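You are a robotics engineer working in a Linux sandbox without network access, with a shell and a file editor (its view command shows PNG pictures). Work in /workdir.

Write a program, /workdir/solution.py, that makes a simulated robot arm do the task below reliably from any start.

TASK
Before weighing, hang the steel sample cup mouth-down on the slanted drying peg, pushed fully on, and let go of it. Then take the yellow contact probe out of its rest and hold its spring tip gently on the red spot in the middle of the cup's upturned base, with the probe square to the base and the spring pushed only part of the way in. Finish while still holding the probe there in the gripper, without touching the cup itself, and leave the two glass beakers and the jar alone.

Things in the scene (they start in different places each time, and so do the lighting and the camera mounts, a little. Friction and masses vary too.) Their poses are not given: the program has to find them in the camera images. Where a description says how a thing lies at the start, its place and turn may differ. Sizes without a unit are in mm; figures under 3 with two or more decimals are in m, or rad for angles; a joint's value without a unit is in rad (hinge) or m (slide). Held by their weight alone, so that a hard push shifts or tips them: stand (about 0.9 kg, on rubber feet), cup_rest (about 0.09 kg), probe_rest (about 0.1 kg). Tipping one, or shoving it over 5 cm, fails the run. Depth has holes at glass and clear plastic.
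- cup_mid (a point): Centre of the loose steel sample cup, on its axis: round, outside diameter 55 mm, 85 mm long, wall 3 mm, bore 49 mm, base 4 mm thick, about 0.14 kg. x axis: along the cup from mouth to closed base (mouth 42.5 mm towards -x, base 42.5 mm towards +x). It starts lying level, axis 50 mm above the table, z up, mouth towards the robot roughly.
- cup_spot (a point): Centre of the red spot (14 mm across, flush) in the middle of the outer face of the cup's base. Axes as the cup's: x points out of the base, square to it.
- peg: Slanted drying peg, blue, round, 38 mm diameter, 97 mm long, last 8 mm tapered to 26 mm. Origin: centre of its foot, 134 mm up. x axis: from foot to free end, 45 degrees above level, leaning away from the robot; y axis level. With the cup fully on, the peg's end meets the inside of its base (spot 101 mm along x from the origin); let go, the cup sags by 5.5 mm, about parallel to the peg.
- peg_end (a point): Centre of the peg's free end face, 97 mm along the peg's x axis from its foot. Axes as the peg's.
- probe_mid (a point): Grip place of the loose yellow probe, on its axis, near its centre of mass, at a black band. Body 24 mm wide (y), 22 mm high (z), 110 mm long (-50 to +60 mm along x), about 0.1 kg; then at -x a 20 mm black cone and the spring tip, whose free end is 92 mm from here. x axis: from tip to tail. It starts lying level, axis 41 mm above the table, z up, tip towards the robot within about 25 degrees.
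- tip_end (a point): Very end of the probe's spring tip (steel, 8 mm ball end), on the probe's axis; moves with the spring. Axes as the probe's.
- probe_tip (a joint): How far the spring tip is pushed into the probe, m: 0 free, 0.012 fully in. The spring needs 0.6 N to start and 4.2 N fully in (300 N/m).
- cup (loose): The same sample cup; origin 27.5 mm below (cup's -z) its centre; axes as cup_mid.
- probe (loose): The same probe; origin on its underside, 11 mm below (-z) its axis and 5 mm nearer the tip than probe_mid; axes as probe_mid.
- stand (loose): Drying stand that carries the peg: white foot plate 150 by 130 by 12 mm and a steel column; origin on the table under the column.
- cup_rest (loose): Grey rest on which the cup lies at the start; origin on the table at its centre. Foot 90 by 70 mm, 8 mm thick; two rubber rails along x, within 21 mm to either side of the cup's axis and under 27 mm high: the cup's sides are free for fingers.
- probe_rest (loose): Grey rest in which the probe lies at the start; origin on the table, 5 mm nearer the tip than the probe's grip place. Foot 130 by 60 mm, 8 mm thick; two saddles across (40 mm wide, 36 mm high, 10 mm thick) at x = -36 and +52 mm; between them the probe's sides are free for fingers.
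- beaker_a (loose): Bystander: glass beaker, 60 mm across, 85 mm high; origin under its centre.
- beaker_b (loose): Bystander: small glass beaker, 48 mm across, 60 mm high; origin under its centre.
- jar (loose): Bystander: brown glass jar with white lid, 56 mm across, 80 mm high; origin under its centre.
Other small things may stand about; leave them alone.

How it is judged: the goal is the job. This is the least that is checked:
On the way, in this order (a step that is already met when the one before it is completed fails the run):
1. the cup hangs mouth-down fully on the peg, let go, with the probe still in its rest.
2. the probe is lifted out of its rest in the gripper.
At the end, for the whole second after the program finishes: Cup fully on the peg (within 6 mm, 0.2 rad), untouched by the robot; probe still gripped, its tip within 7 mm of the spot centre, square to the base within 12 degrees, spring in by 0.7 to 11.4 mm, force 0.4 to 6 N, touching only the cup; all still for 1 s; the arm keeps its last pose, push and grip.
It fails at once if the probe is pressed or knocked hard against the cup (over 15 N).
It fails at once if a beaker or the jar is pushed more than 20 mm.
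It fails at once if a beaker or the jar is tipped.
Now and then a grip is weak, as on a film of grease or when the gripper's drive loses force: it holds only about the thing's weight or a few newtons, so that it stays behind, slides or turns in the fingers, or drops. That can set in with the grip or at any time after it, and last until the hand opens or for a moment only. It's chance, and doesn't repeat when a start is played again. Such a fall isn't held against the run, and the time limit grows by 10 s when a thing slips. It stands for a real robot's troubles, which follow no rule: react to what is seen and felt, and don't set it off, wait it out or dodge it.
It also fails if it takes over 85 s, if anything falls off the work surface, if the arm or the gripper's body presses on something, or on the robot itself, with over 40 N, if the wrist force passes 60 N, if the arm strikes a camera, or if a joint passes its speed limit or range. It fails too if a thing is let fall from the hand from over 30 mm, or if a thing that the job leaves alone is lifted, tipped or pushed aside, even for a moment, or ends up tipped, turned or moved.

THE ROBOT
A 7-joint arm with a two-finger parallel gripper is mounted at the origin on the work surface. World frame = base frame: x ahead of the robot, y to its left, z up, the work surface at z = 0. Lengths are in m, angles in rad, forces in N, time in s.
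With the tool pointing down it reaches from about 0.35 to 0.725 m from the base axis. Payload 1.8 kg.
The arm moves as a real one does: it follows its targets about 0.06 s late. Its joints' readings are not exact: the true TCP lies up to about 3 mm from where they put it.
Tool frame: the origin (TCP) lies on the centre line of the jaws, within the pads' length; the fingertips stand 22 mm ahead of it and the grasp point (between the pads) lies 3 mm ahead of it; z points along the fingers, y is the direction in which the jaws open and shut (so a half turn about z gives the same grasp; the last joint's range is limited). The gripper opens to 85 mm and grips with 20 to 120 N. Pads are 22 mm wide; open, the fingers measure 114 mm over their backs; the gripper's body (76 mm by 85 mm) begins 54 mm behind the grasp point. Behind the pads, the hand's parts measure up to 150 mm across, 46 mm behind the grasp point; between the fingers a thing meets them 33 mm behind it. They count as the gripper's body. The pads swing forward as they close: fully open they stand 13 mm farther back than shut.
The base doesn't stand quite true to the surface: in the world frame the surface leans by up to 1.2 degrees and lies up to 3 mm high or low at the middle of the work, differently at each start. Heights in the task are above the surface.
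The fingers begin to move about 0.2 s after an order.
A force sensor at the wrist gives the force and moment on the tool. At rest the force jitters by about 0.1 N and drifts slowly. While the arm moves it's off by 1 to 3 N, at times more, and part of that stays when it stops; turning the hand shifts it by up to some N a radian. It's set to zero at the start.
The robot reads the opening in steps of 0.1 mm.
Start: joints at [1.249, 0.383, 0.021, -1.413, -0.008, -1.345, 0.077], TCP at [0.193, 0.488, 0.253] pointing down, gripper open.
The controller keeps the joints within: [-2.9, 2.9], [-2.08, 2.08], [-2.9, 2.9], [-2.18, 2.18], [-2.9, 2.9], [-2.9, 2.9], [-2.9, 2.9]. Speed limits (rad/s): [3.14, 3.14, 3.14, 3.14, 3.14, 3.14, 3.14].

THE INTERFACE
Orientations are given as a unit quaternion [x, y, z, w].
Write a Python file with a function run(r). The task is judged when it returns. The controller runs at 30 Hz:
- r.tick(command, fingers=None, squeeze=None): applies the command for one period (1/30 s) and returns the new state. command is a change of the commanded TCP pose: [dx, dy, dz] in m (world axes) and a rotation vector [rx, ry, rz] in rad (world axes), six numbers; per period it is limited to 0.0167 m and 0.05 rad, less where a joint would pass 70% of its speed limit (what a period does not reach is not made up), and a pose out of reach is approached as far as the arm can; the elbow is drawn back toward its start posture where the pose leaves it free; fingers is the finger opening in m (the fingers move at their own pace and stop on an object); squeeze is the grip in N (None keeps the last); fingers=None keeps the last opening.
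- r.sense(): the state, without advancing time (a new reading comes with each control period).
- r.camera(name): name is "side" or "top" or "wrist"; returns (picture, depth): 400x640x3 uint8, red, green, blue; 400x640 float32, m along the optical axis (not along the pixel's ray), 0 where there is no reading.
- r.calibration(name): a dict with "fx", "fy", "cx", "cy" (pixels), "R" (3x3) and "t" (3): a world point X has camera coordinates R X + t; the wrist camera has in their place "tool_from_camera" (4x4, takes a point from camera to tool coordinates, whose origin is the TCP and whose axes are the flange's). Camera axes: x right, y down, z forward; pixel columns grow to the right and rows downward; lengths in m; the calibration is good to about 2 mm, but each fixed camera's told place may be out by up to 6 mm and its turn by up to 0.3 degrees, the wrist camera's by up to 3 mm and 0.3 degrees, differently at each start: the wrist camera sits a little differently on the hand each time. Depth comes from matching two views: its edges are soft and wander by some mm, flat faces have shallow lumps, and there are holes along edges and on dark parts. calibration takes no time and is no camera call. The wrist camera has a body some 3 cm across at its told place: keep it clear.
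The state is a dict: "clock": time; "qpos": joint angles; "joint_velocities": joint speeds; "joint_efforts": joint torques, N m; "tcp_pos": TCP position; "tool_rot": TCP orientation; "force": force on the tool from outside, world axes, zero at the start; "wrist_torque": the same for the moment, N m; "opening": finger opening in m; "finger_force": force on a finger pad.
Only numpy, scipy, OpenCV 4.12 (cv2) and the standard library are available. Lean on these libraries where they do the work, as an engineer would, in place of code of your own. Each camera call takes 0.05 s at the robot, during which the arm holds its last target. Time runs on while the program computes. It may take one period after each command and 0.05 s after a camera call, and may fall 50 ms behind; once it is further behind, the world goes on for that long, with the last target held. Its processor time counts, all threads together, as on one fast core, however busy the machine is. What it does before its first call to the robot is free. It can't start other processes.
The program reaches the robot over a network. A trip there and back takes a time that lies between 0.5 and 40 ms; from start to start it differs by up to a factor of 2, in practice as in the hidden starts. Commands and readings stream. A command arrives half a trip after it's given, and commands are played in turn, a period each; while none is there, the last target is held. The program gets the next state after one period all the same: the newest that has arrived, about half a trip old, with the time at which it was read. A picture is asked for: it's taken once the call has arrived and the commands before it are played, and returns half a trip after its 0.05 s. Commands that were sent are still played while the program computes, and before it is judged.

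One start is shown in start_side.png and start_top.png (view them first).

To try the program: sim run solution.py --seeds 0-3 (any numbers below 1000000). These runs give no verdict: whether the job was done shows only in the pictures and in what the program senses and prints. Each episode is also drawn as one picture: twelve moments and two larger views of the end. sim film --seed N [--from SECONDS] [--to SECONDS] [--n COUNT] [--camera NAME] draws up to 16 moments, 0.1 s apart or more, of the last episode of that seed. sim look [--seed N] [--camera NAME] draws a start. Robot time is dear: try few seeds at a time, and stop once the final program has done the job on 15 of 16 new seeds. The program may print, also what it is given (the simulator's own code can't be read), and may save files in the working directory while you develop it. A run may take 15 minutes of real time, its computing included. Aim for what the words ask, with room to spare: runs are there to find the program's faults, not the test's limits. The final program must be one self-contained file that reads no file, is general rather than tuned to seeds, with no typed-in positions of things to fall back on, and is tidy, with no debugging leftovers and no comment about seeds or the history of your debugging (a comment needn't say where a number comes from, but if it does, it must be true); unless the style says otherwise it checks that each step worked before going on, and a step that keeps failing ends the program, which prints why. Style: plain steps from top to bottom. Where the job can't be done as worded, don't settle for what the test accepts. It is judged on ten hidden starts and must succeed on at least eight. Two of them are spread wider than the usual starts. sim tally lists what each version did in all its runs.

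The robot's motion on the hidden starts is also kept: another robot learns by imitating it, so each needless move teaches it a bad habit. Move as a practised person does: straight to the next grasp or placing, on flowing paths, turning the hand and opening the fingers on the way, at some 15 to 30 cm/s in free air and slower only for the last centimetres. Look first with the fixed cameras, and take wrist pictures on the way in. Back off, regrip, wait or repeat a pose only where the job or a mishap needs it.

View /workdir/start_side.png

View /workdir/start_top.png

```bash
cd /workdir; ls -la; sim --help; sim run --help; sim look --help; sim film --help; nproc; python3 -c "import sys,scipy,numpy;print(sys.version,scipy.__version__,numpy.__version__)"; python3 -c "import matplotlib"
```

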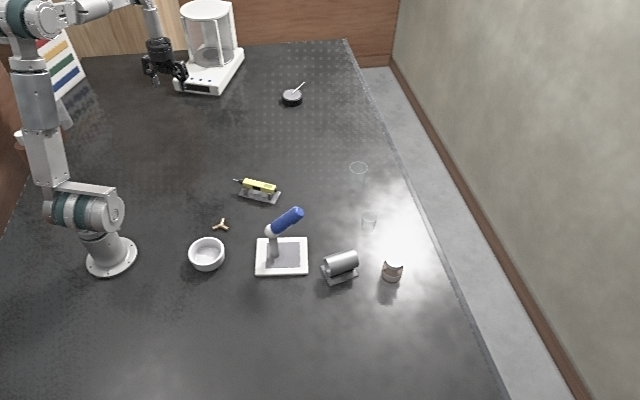

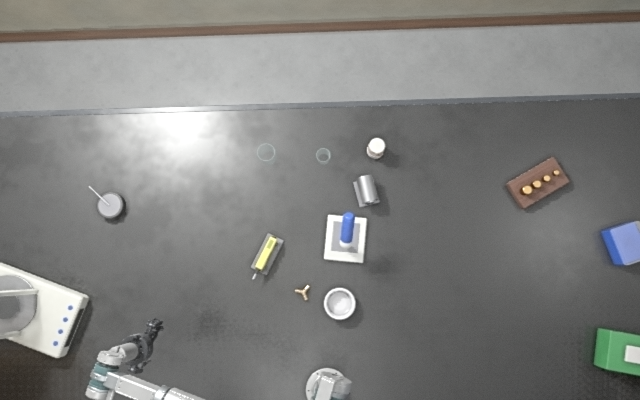

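```text
total 624
drwxr-xr-x  3 agent agent   4096 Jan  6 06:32 .
drwxr-xr-x 23 root  root    4096 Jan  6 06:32 ..
drwxr-xr-x  2 agent agent   4096 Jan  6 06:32 pics
-rw-r--r--  1 agent agent 324924 Jan  1  1970 start_side.png
-rw-r--r--  1 agent agent 296038 Jan  1  1970 start_top.png
usage: sim [-h] {run,look,film,tally} ...

positional arguments:
  {run,look,film,tally}

options:
  -h, --help            show this help message and exit
usage: sim run [-h] [--seeds SEEDS] [--film] program

positional arguments:
  program

options:
  -h, --help     show this help message and exit
  --seeds SEEDS
  --film
usage: sim look [-h] [--seed SEED] [--camera CAMERA]

options:
  -h, --help       show this help message and exit
  --seed SEED
  --camera CAMERA
usage: sim film [-h] [--seed SEED] [--from START] [--to STOP] [--n N]
                [--camera CAMERA]

options:
  -h, --help       show this help message and exit
  --seed SEED
  --from START
  --to STOP
  --n N
  --camera CAMERA
4
3.13.15 (main, Aug  5 2026, 12:25:43) [GCC 15.3.0] 1.16.1 2.3.5
Traceback (most recent call last):
  File "<string>", line 1, in <module>
    import matplotlib
ModuleNotFoundError: No module named 'matplotlib'
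```

```bash
cd /workdir; mkdir -p data; cat > grab.py <<'E'
import numpy as np, pickle, time, os
def run(r):
    d={'s':r.sense()}
    for n in ('side','top','wrist'):
        d[n]=(r.camera(n), r.calibration(n))
    k=len(os.listdir('data'))
    pickle.dump(d,open('data/g_%d_%d.pkl'%(time.time()*1000%1e9,os.getpid()),'wb'))
    print(d['s']); print([d[n][1] for n in ('side','top','wrist')])
E
time sim run grab.py --seeds 0; ls data pics; sim look --seed 1; sim tally
```

```text
seed 0: ran (1.5 s)
  peaks (forces smoothed over 0.04 s; joint_speed as a share of its limit): {'wrist_N': 0.03, 'joint_speed': 0.0}
  printed:
    {'clock': 0.0, 'qpos': array([ 1.2489299 ,  0.38903359,  0.02578903, -1.41370865,  0.00397113,
           -1.34202732,  0.07380964]), 'joint_velocities': array([ 0.00631092,  0.00022337, -0.00033442,  0.00064663, -0.00080332,
            0.00119752,  0.00021888]), 'joint_efforts': array([ -0.29651381, -17.66261975,  -0.92157733,  10.6089289 ,
            -0.38092204,  -0.12046436,   0.01999568]), 'tcp_pos': array([0.18835392, 0.49101756, 0.24959669]), 'tool_rot': array([ 0.82575034,  0.56399243, -0.00545199, -0.00437985]), 'force': array([0., 0., 0.]), 'wrist_torque': array([-0.00270068, -0.0017469 , -0.00406226]), 'finger_force': 0.0, 'opening': 0.085344}
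    [{'fx': 407.51657077152305, 'fy': 407.51657077152305, 'cx': 310.9654697016927, 'cy': 200.45699492961964, 'R': array([[ 0.99141136, -0.13074335,  0.00311378],
           [-0.09235008, -0.71674128, -0.69119707],
           [ 0.0926012 ,  0.68497307, -0.72265961]]), 't': array([-0.57752362,  0.14248374,  1.19041638])}, {'fx': 507.51452333218714, 'fy': 507.51452333218714, 'cx': 316.6586865897228, 'cy': 210.5404692917687, 'R': array([[-0.00732992, -0.99992075, -0.010236  ],
           [-0.99063594,  0.00865668, -0.13625527],
           [ 0.13633308,  0.00914141, -0.99062088]]), 't': array([-0.00564811,  0.59343153,  1.63025391])}, {'fx': 350.31438712014466, 'fy': 350.31438712014466, 'cx': 324.3558350360006, 'cy': 197.02725126847255, 'tool_from_camera': array([[-1.16358985e-04, -9.63139727e-01, -2.69001584e-01,
             6.76617561e-02],
           [ 9.99999803e-01, -2.78031167e-04,  5.62910814e-04,
            -1.62030230e-02],
           [-6.16952592e-04, -2.69001465e-01,  9.63139570e-01,
            -1.21606075e-01],
           [ 0.00000000e+00,  0.00000000e+00,  0.00000000e+00,
             1.00000000e+00]])}]
1 run
data:
g_217168726_880.pkl

pics:
picture: /workdir/pics/look_1.png
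version 1, grab.py: 1 runs, on seeds 0; peak wrist force 0 N, highest fall 0 mm, largest shift of a thing to be left alone 0 mm
The program as it stands hasn't run.

real	0m4.778s
user	0m0.022s
sys	0m0.010s
```

```bash
cd /workdir; sed -i '/print/d' grab.py; for s in 1 2 3 4 5 6 7; do sim run grab.py --seeds $s | head -1; done; i=0; for f in $(ls -tr data/g_*); do mv $f data/s$i.pkl; i=$((i+1)); done; ls data
cat > mont.py <<'E'
import pickle,cv2,numpy as np
T=[];S=[]
for i in range(8):
    d=pickle.load(open(f'data/s{i}.pkl','rb'))
    T.append(d['top'][0][0]);S.append(d['side'][0][0])
    for n in('side','top'):
        c=d[n][1];print(i,n,-c['R'].T@c['t'],c['fx'])
    print(d['wrist'][1]['tool_from_camera'][:3,3],d['s']['tcp_pos'])
for n,L in(('top',T),('side',S)):
    cv2.imwrite(f'pics/m_{n}.png',np.vstack([np.hstack(L[i:i+2]) for i in range(0,8,2)])[...,::-1])
E
python3 mont.py
```

View /workdir/pics/m_top.png

View /workdir/pics/m_side.png

```text
seed 1: ran (1.5 s)
seed 2: ran (1.5 s)
seed 3: ran (1.47 s)
seed 4: ran (1.49 s)
seed 5: ran (1.5 s)
seed 6: ran (1.5 s)
seed 7: ran (1.48 s)
s0.pkl
s1.pkl
s2.pkl
s3.pkl
s4.pkl
s5.pkl
s6.pkl
s7.pkl
0 side [ 0.47548787 -0.78878656  0.96054847] 407.51657077152305
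0 top [ 0.36557566 -0.02568762  1.69576392] 507.51452333218714
[ 0.06766176 -0.01620302 -0.12160607] [0.18835392 0.49101756 0.24959669]
1 side [ 0.4909924  -0.76263975  0.98317733] 407.51657077152305
1 top [0.3759109  0.00564392 1.71762822] 507.51452333218714
[ 0.06766143 -0.01620003 -0.12160509] [0.18771794 0.49128278 0.24986624]
2 side [ 0.467493   -0.77361694  0.99113004] 407.51657077152305
2 top [ 0.35286138 -0.00313609  1.71832582] 507.51452333218714
[ 0.06766385 -0.01619483 -0.12160473] [0.18899421 0.48940596 0.24844421]
3 side [ 0.43558977 -0.75973289  0.95802312] 407.51657077152305
3 top [ 0.33784462 -0.00596913  1.71379657] 507.51452333218714
[ 0.06766168 -0.01620056 -0.12160536] [0.19144717 0.48965578 0.25273187]
4 side [ 0.50210691 -0.7873324   1.00219198] 407.51657077152305
4 top [ 0.36875532 -0.00327046  1.7231845 ] 507.51452333218714
[ 0.06766084 -0.0162005  -0.12160495] [0.1860387  0.48996842 0.24822707]
5 side [ 0.45811151 -0.78385593  0.97226312] 407.51657077152305
5 top [ 0.35806638 -0.01369733  1.7045381 ] 507.51452333218714
[ 0.06766397 -0.01619669 -0.12160531] [0.18837065 0.49082914 0.25277252]
6 side [ 0.48928745 -0.78089491  0.9808103 ] 407.51657077152305
6 top [ 0.40897542 -0.01634093  1.71258819] 507.51452333218714
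[ 0.06766118 -0.0162004  -0.12160508] [0.18721592 0.49130003 0.24952976]
7 side [ 0.44752895 -0.79823513  0.97444834] 407.51657077152305
7 top [ 0.32837426 -0.03323453  1.69715451] 507.51452333218714
[ 0.06765921 -0.01619861 -0.12160367] [0.18930075 0.48910386 0.24839541]
```

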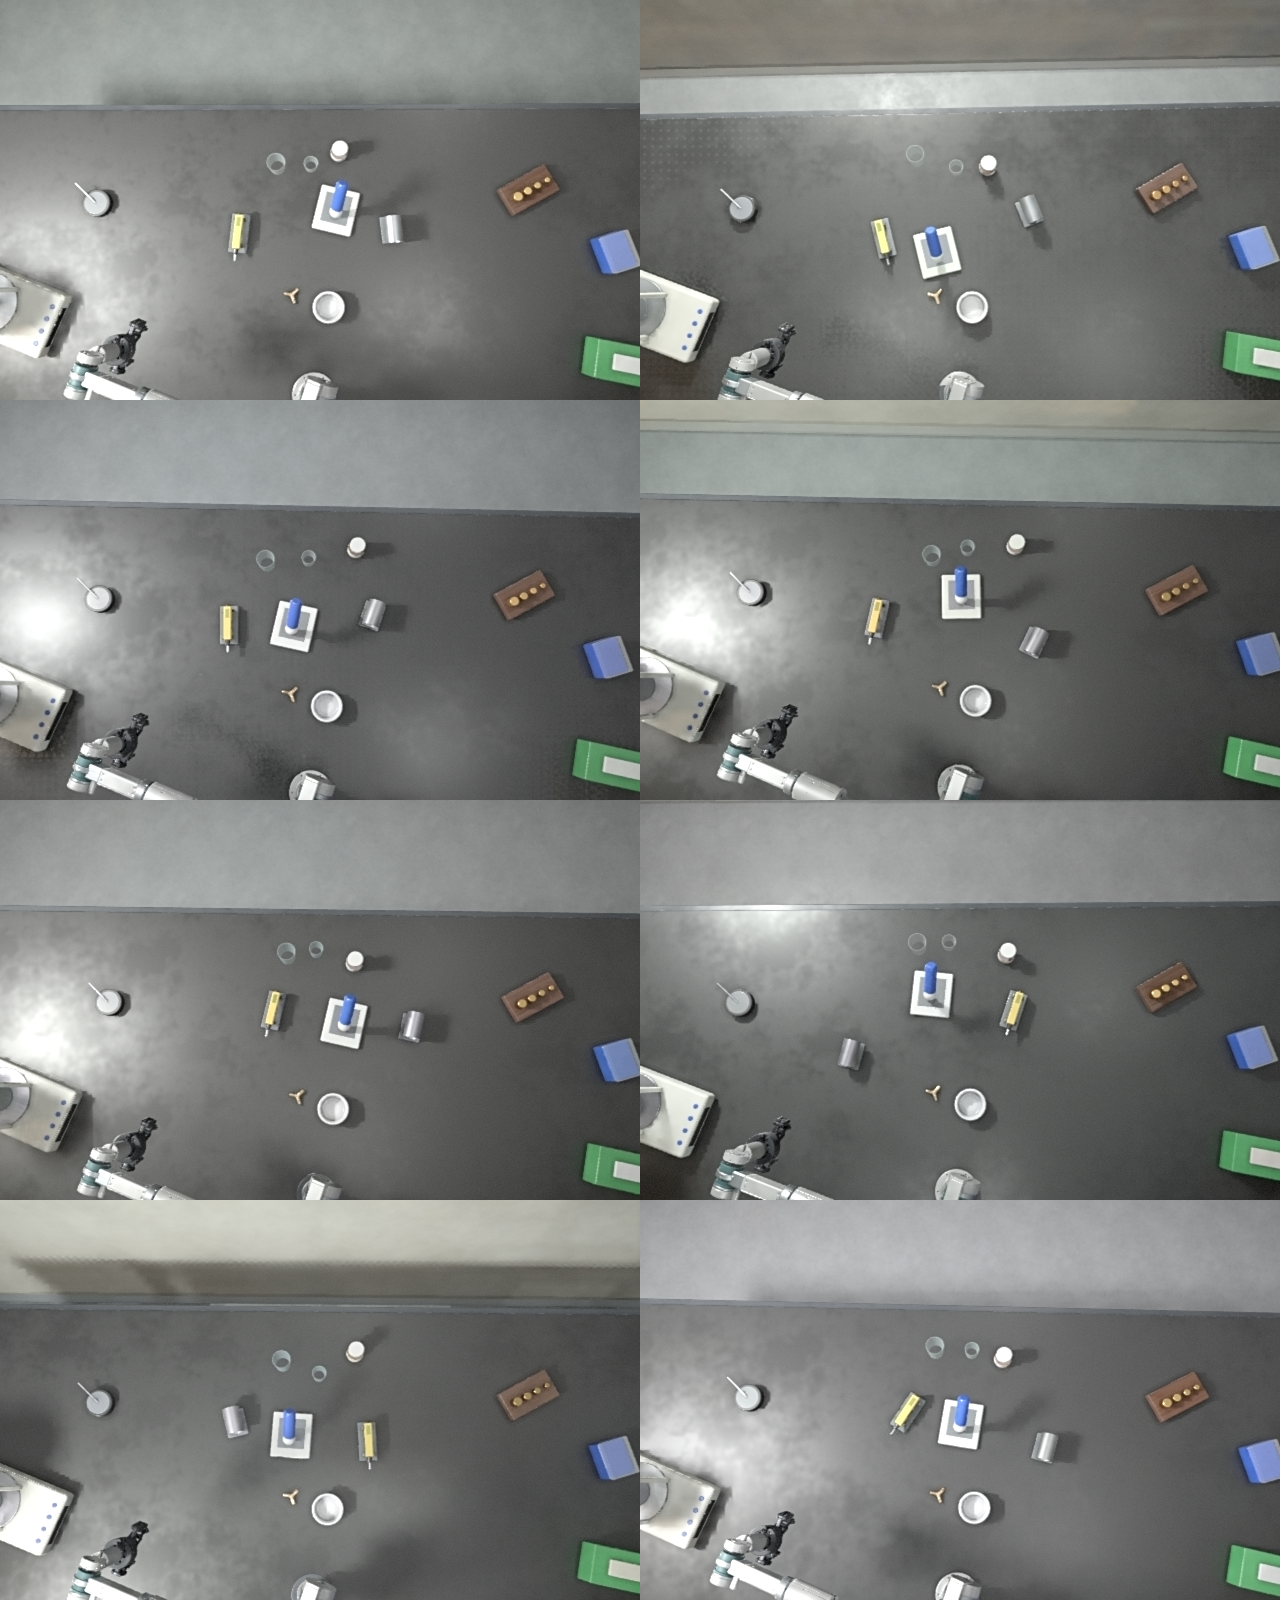

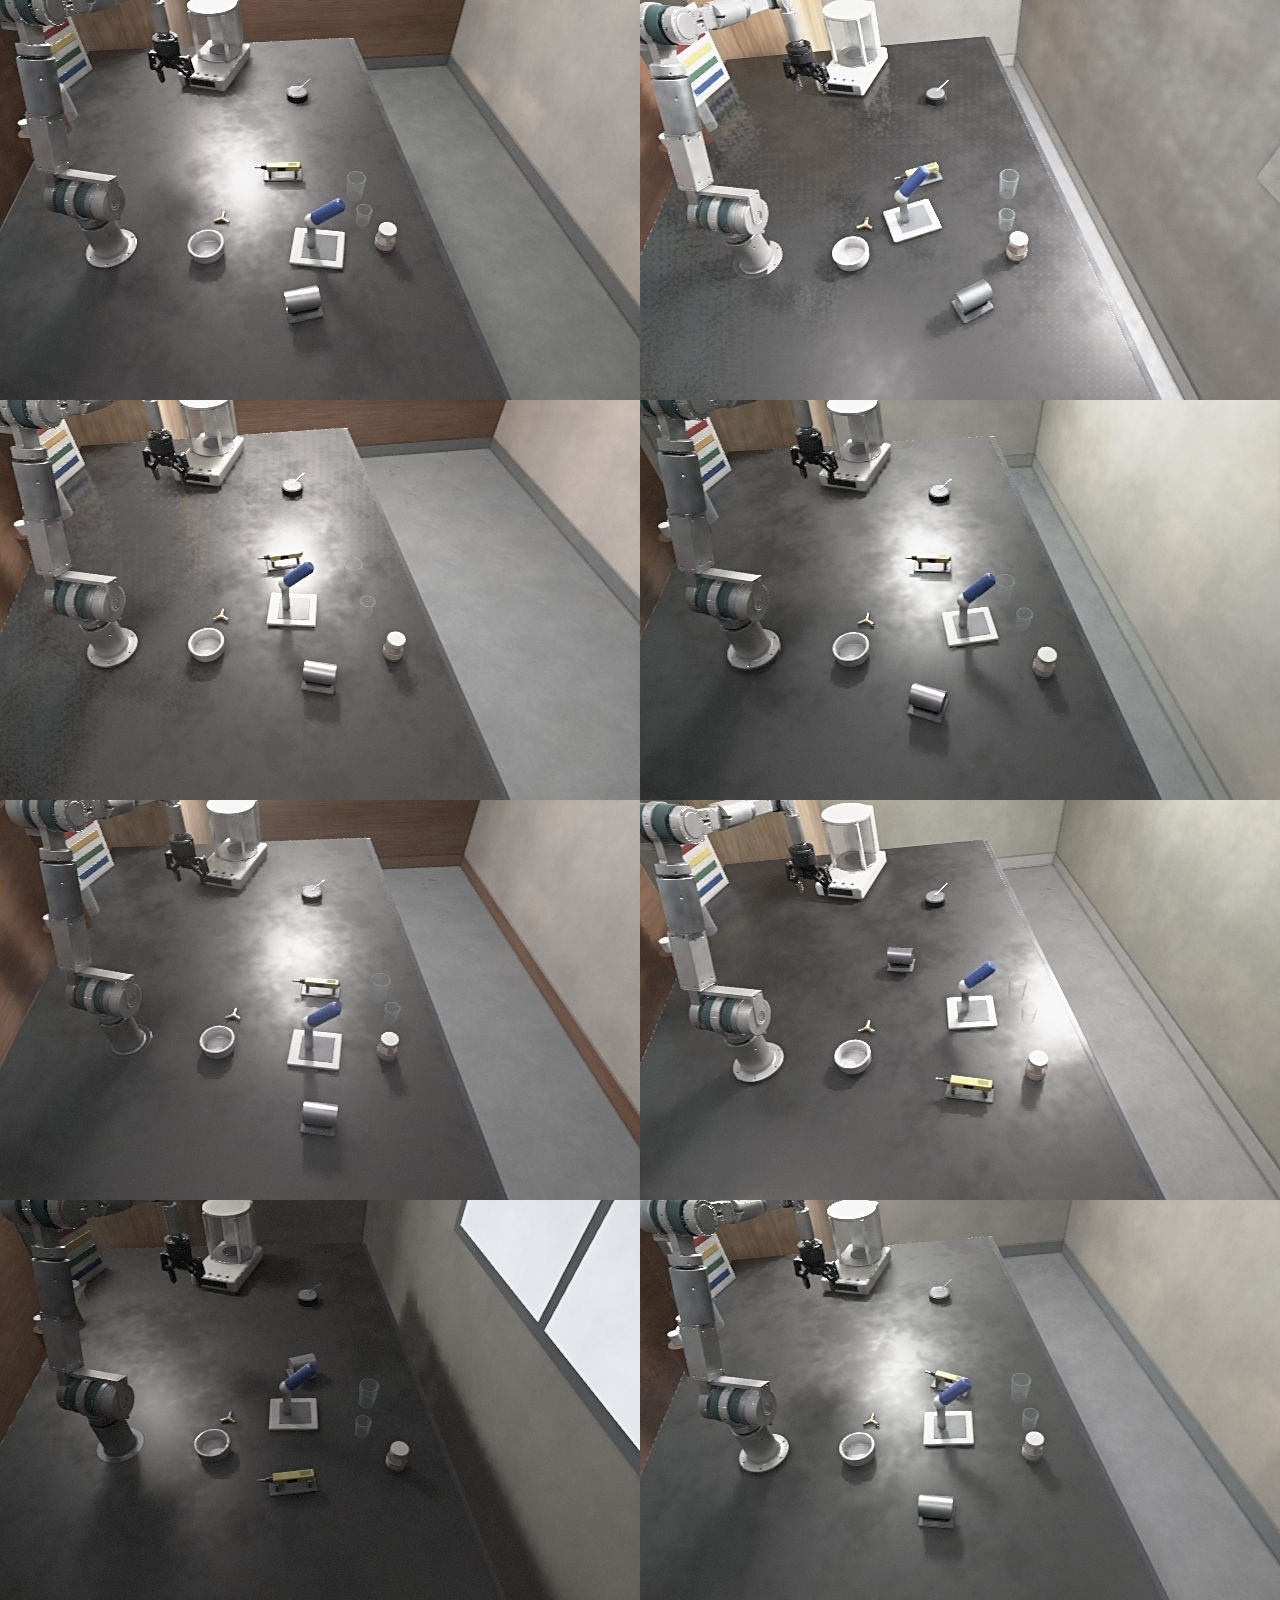

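```bash
cd /workdir; cat > v.py <<'E'
import pickle,cv2,numpy as np
def cloud(dep,c):
    v,u=np.indices(dep.shape)
    P=np.stack([(u-c['cx'])/c['fx']*dep,(v-c['cy'])/c['fy']*dep,dep],-1)
    return (P-c['t'])@c['R']
rows=[]
for i in (0,6,7):
    d=pickle.load(open(f'data/s{i}.pkl','rb'))
    row=[]
    for n,sl in(('top',np.s_[125:285,210:430]),('side',np.s_[160:320,200:420])):
        (im,dep),c=d[n]
        P=cloud(dep,c)
        h=cv2.applyColorMap(np.clip((P[...,2]+.02)/.2*255,0,255).astype(np.uint8),cv2.COLORMAP_TURBO);h[dep==0]=0
        row+=[im[sl][...,::-1],h[sl]]
    rows.append(np.hstack(row))
cv2.imwrite('pics/a.png',cv2.resize(np.vstack(rows),None,fx=2,fy=2,interpolation=cv2.INTER_NEAREST))
(im,dep),c=d['wrist']
h=cv2.applyColorMap(np.clip(dep/.5*255,0,255).astype(np.uint8),cv2.COLORMAP_TURBO);h[dep==0]=0
print(dep[dep>0].min())
cv2.imwrite('pics/b.png',np.hstack([im[...,::-1],h]))
E
python3 v.py
```

View /workdir/pics/a.png

View /workdir/pics/b.png

```text
0.05740665
```

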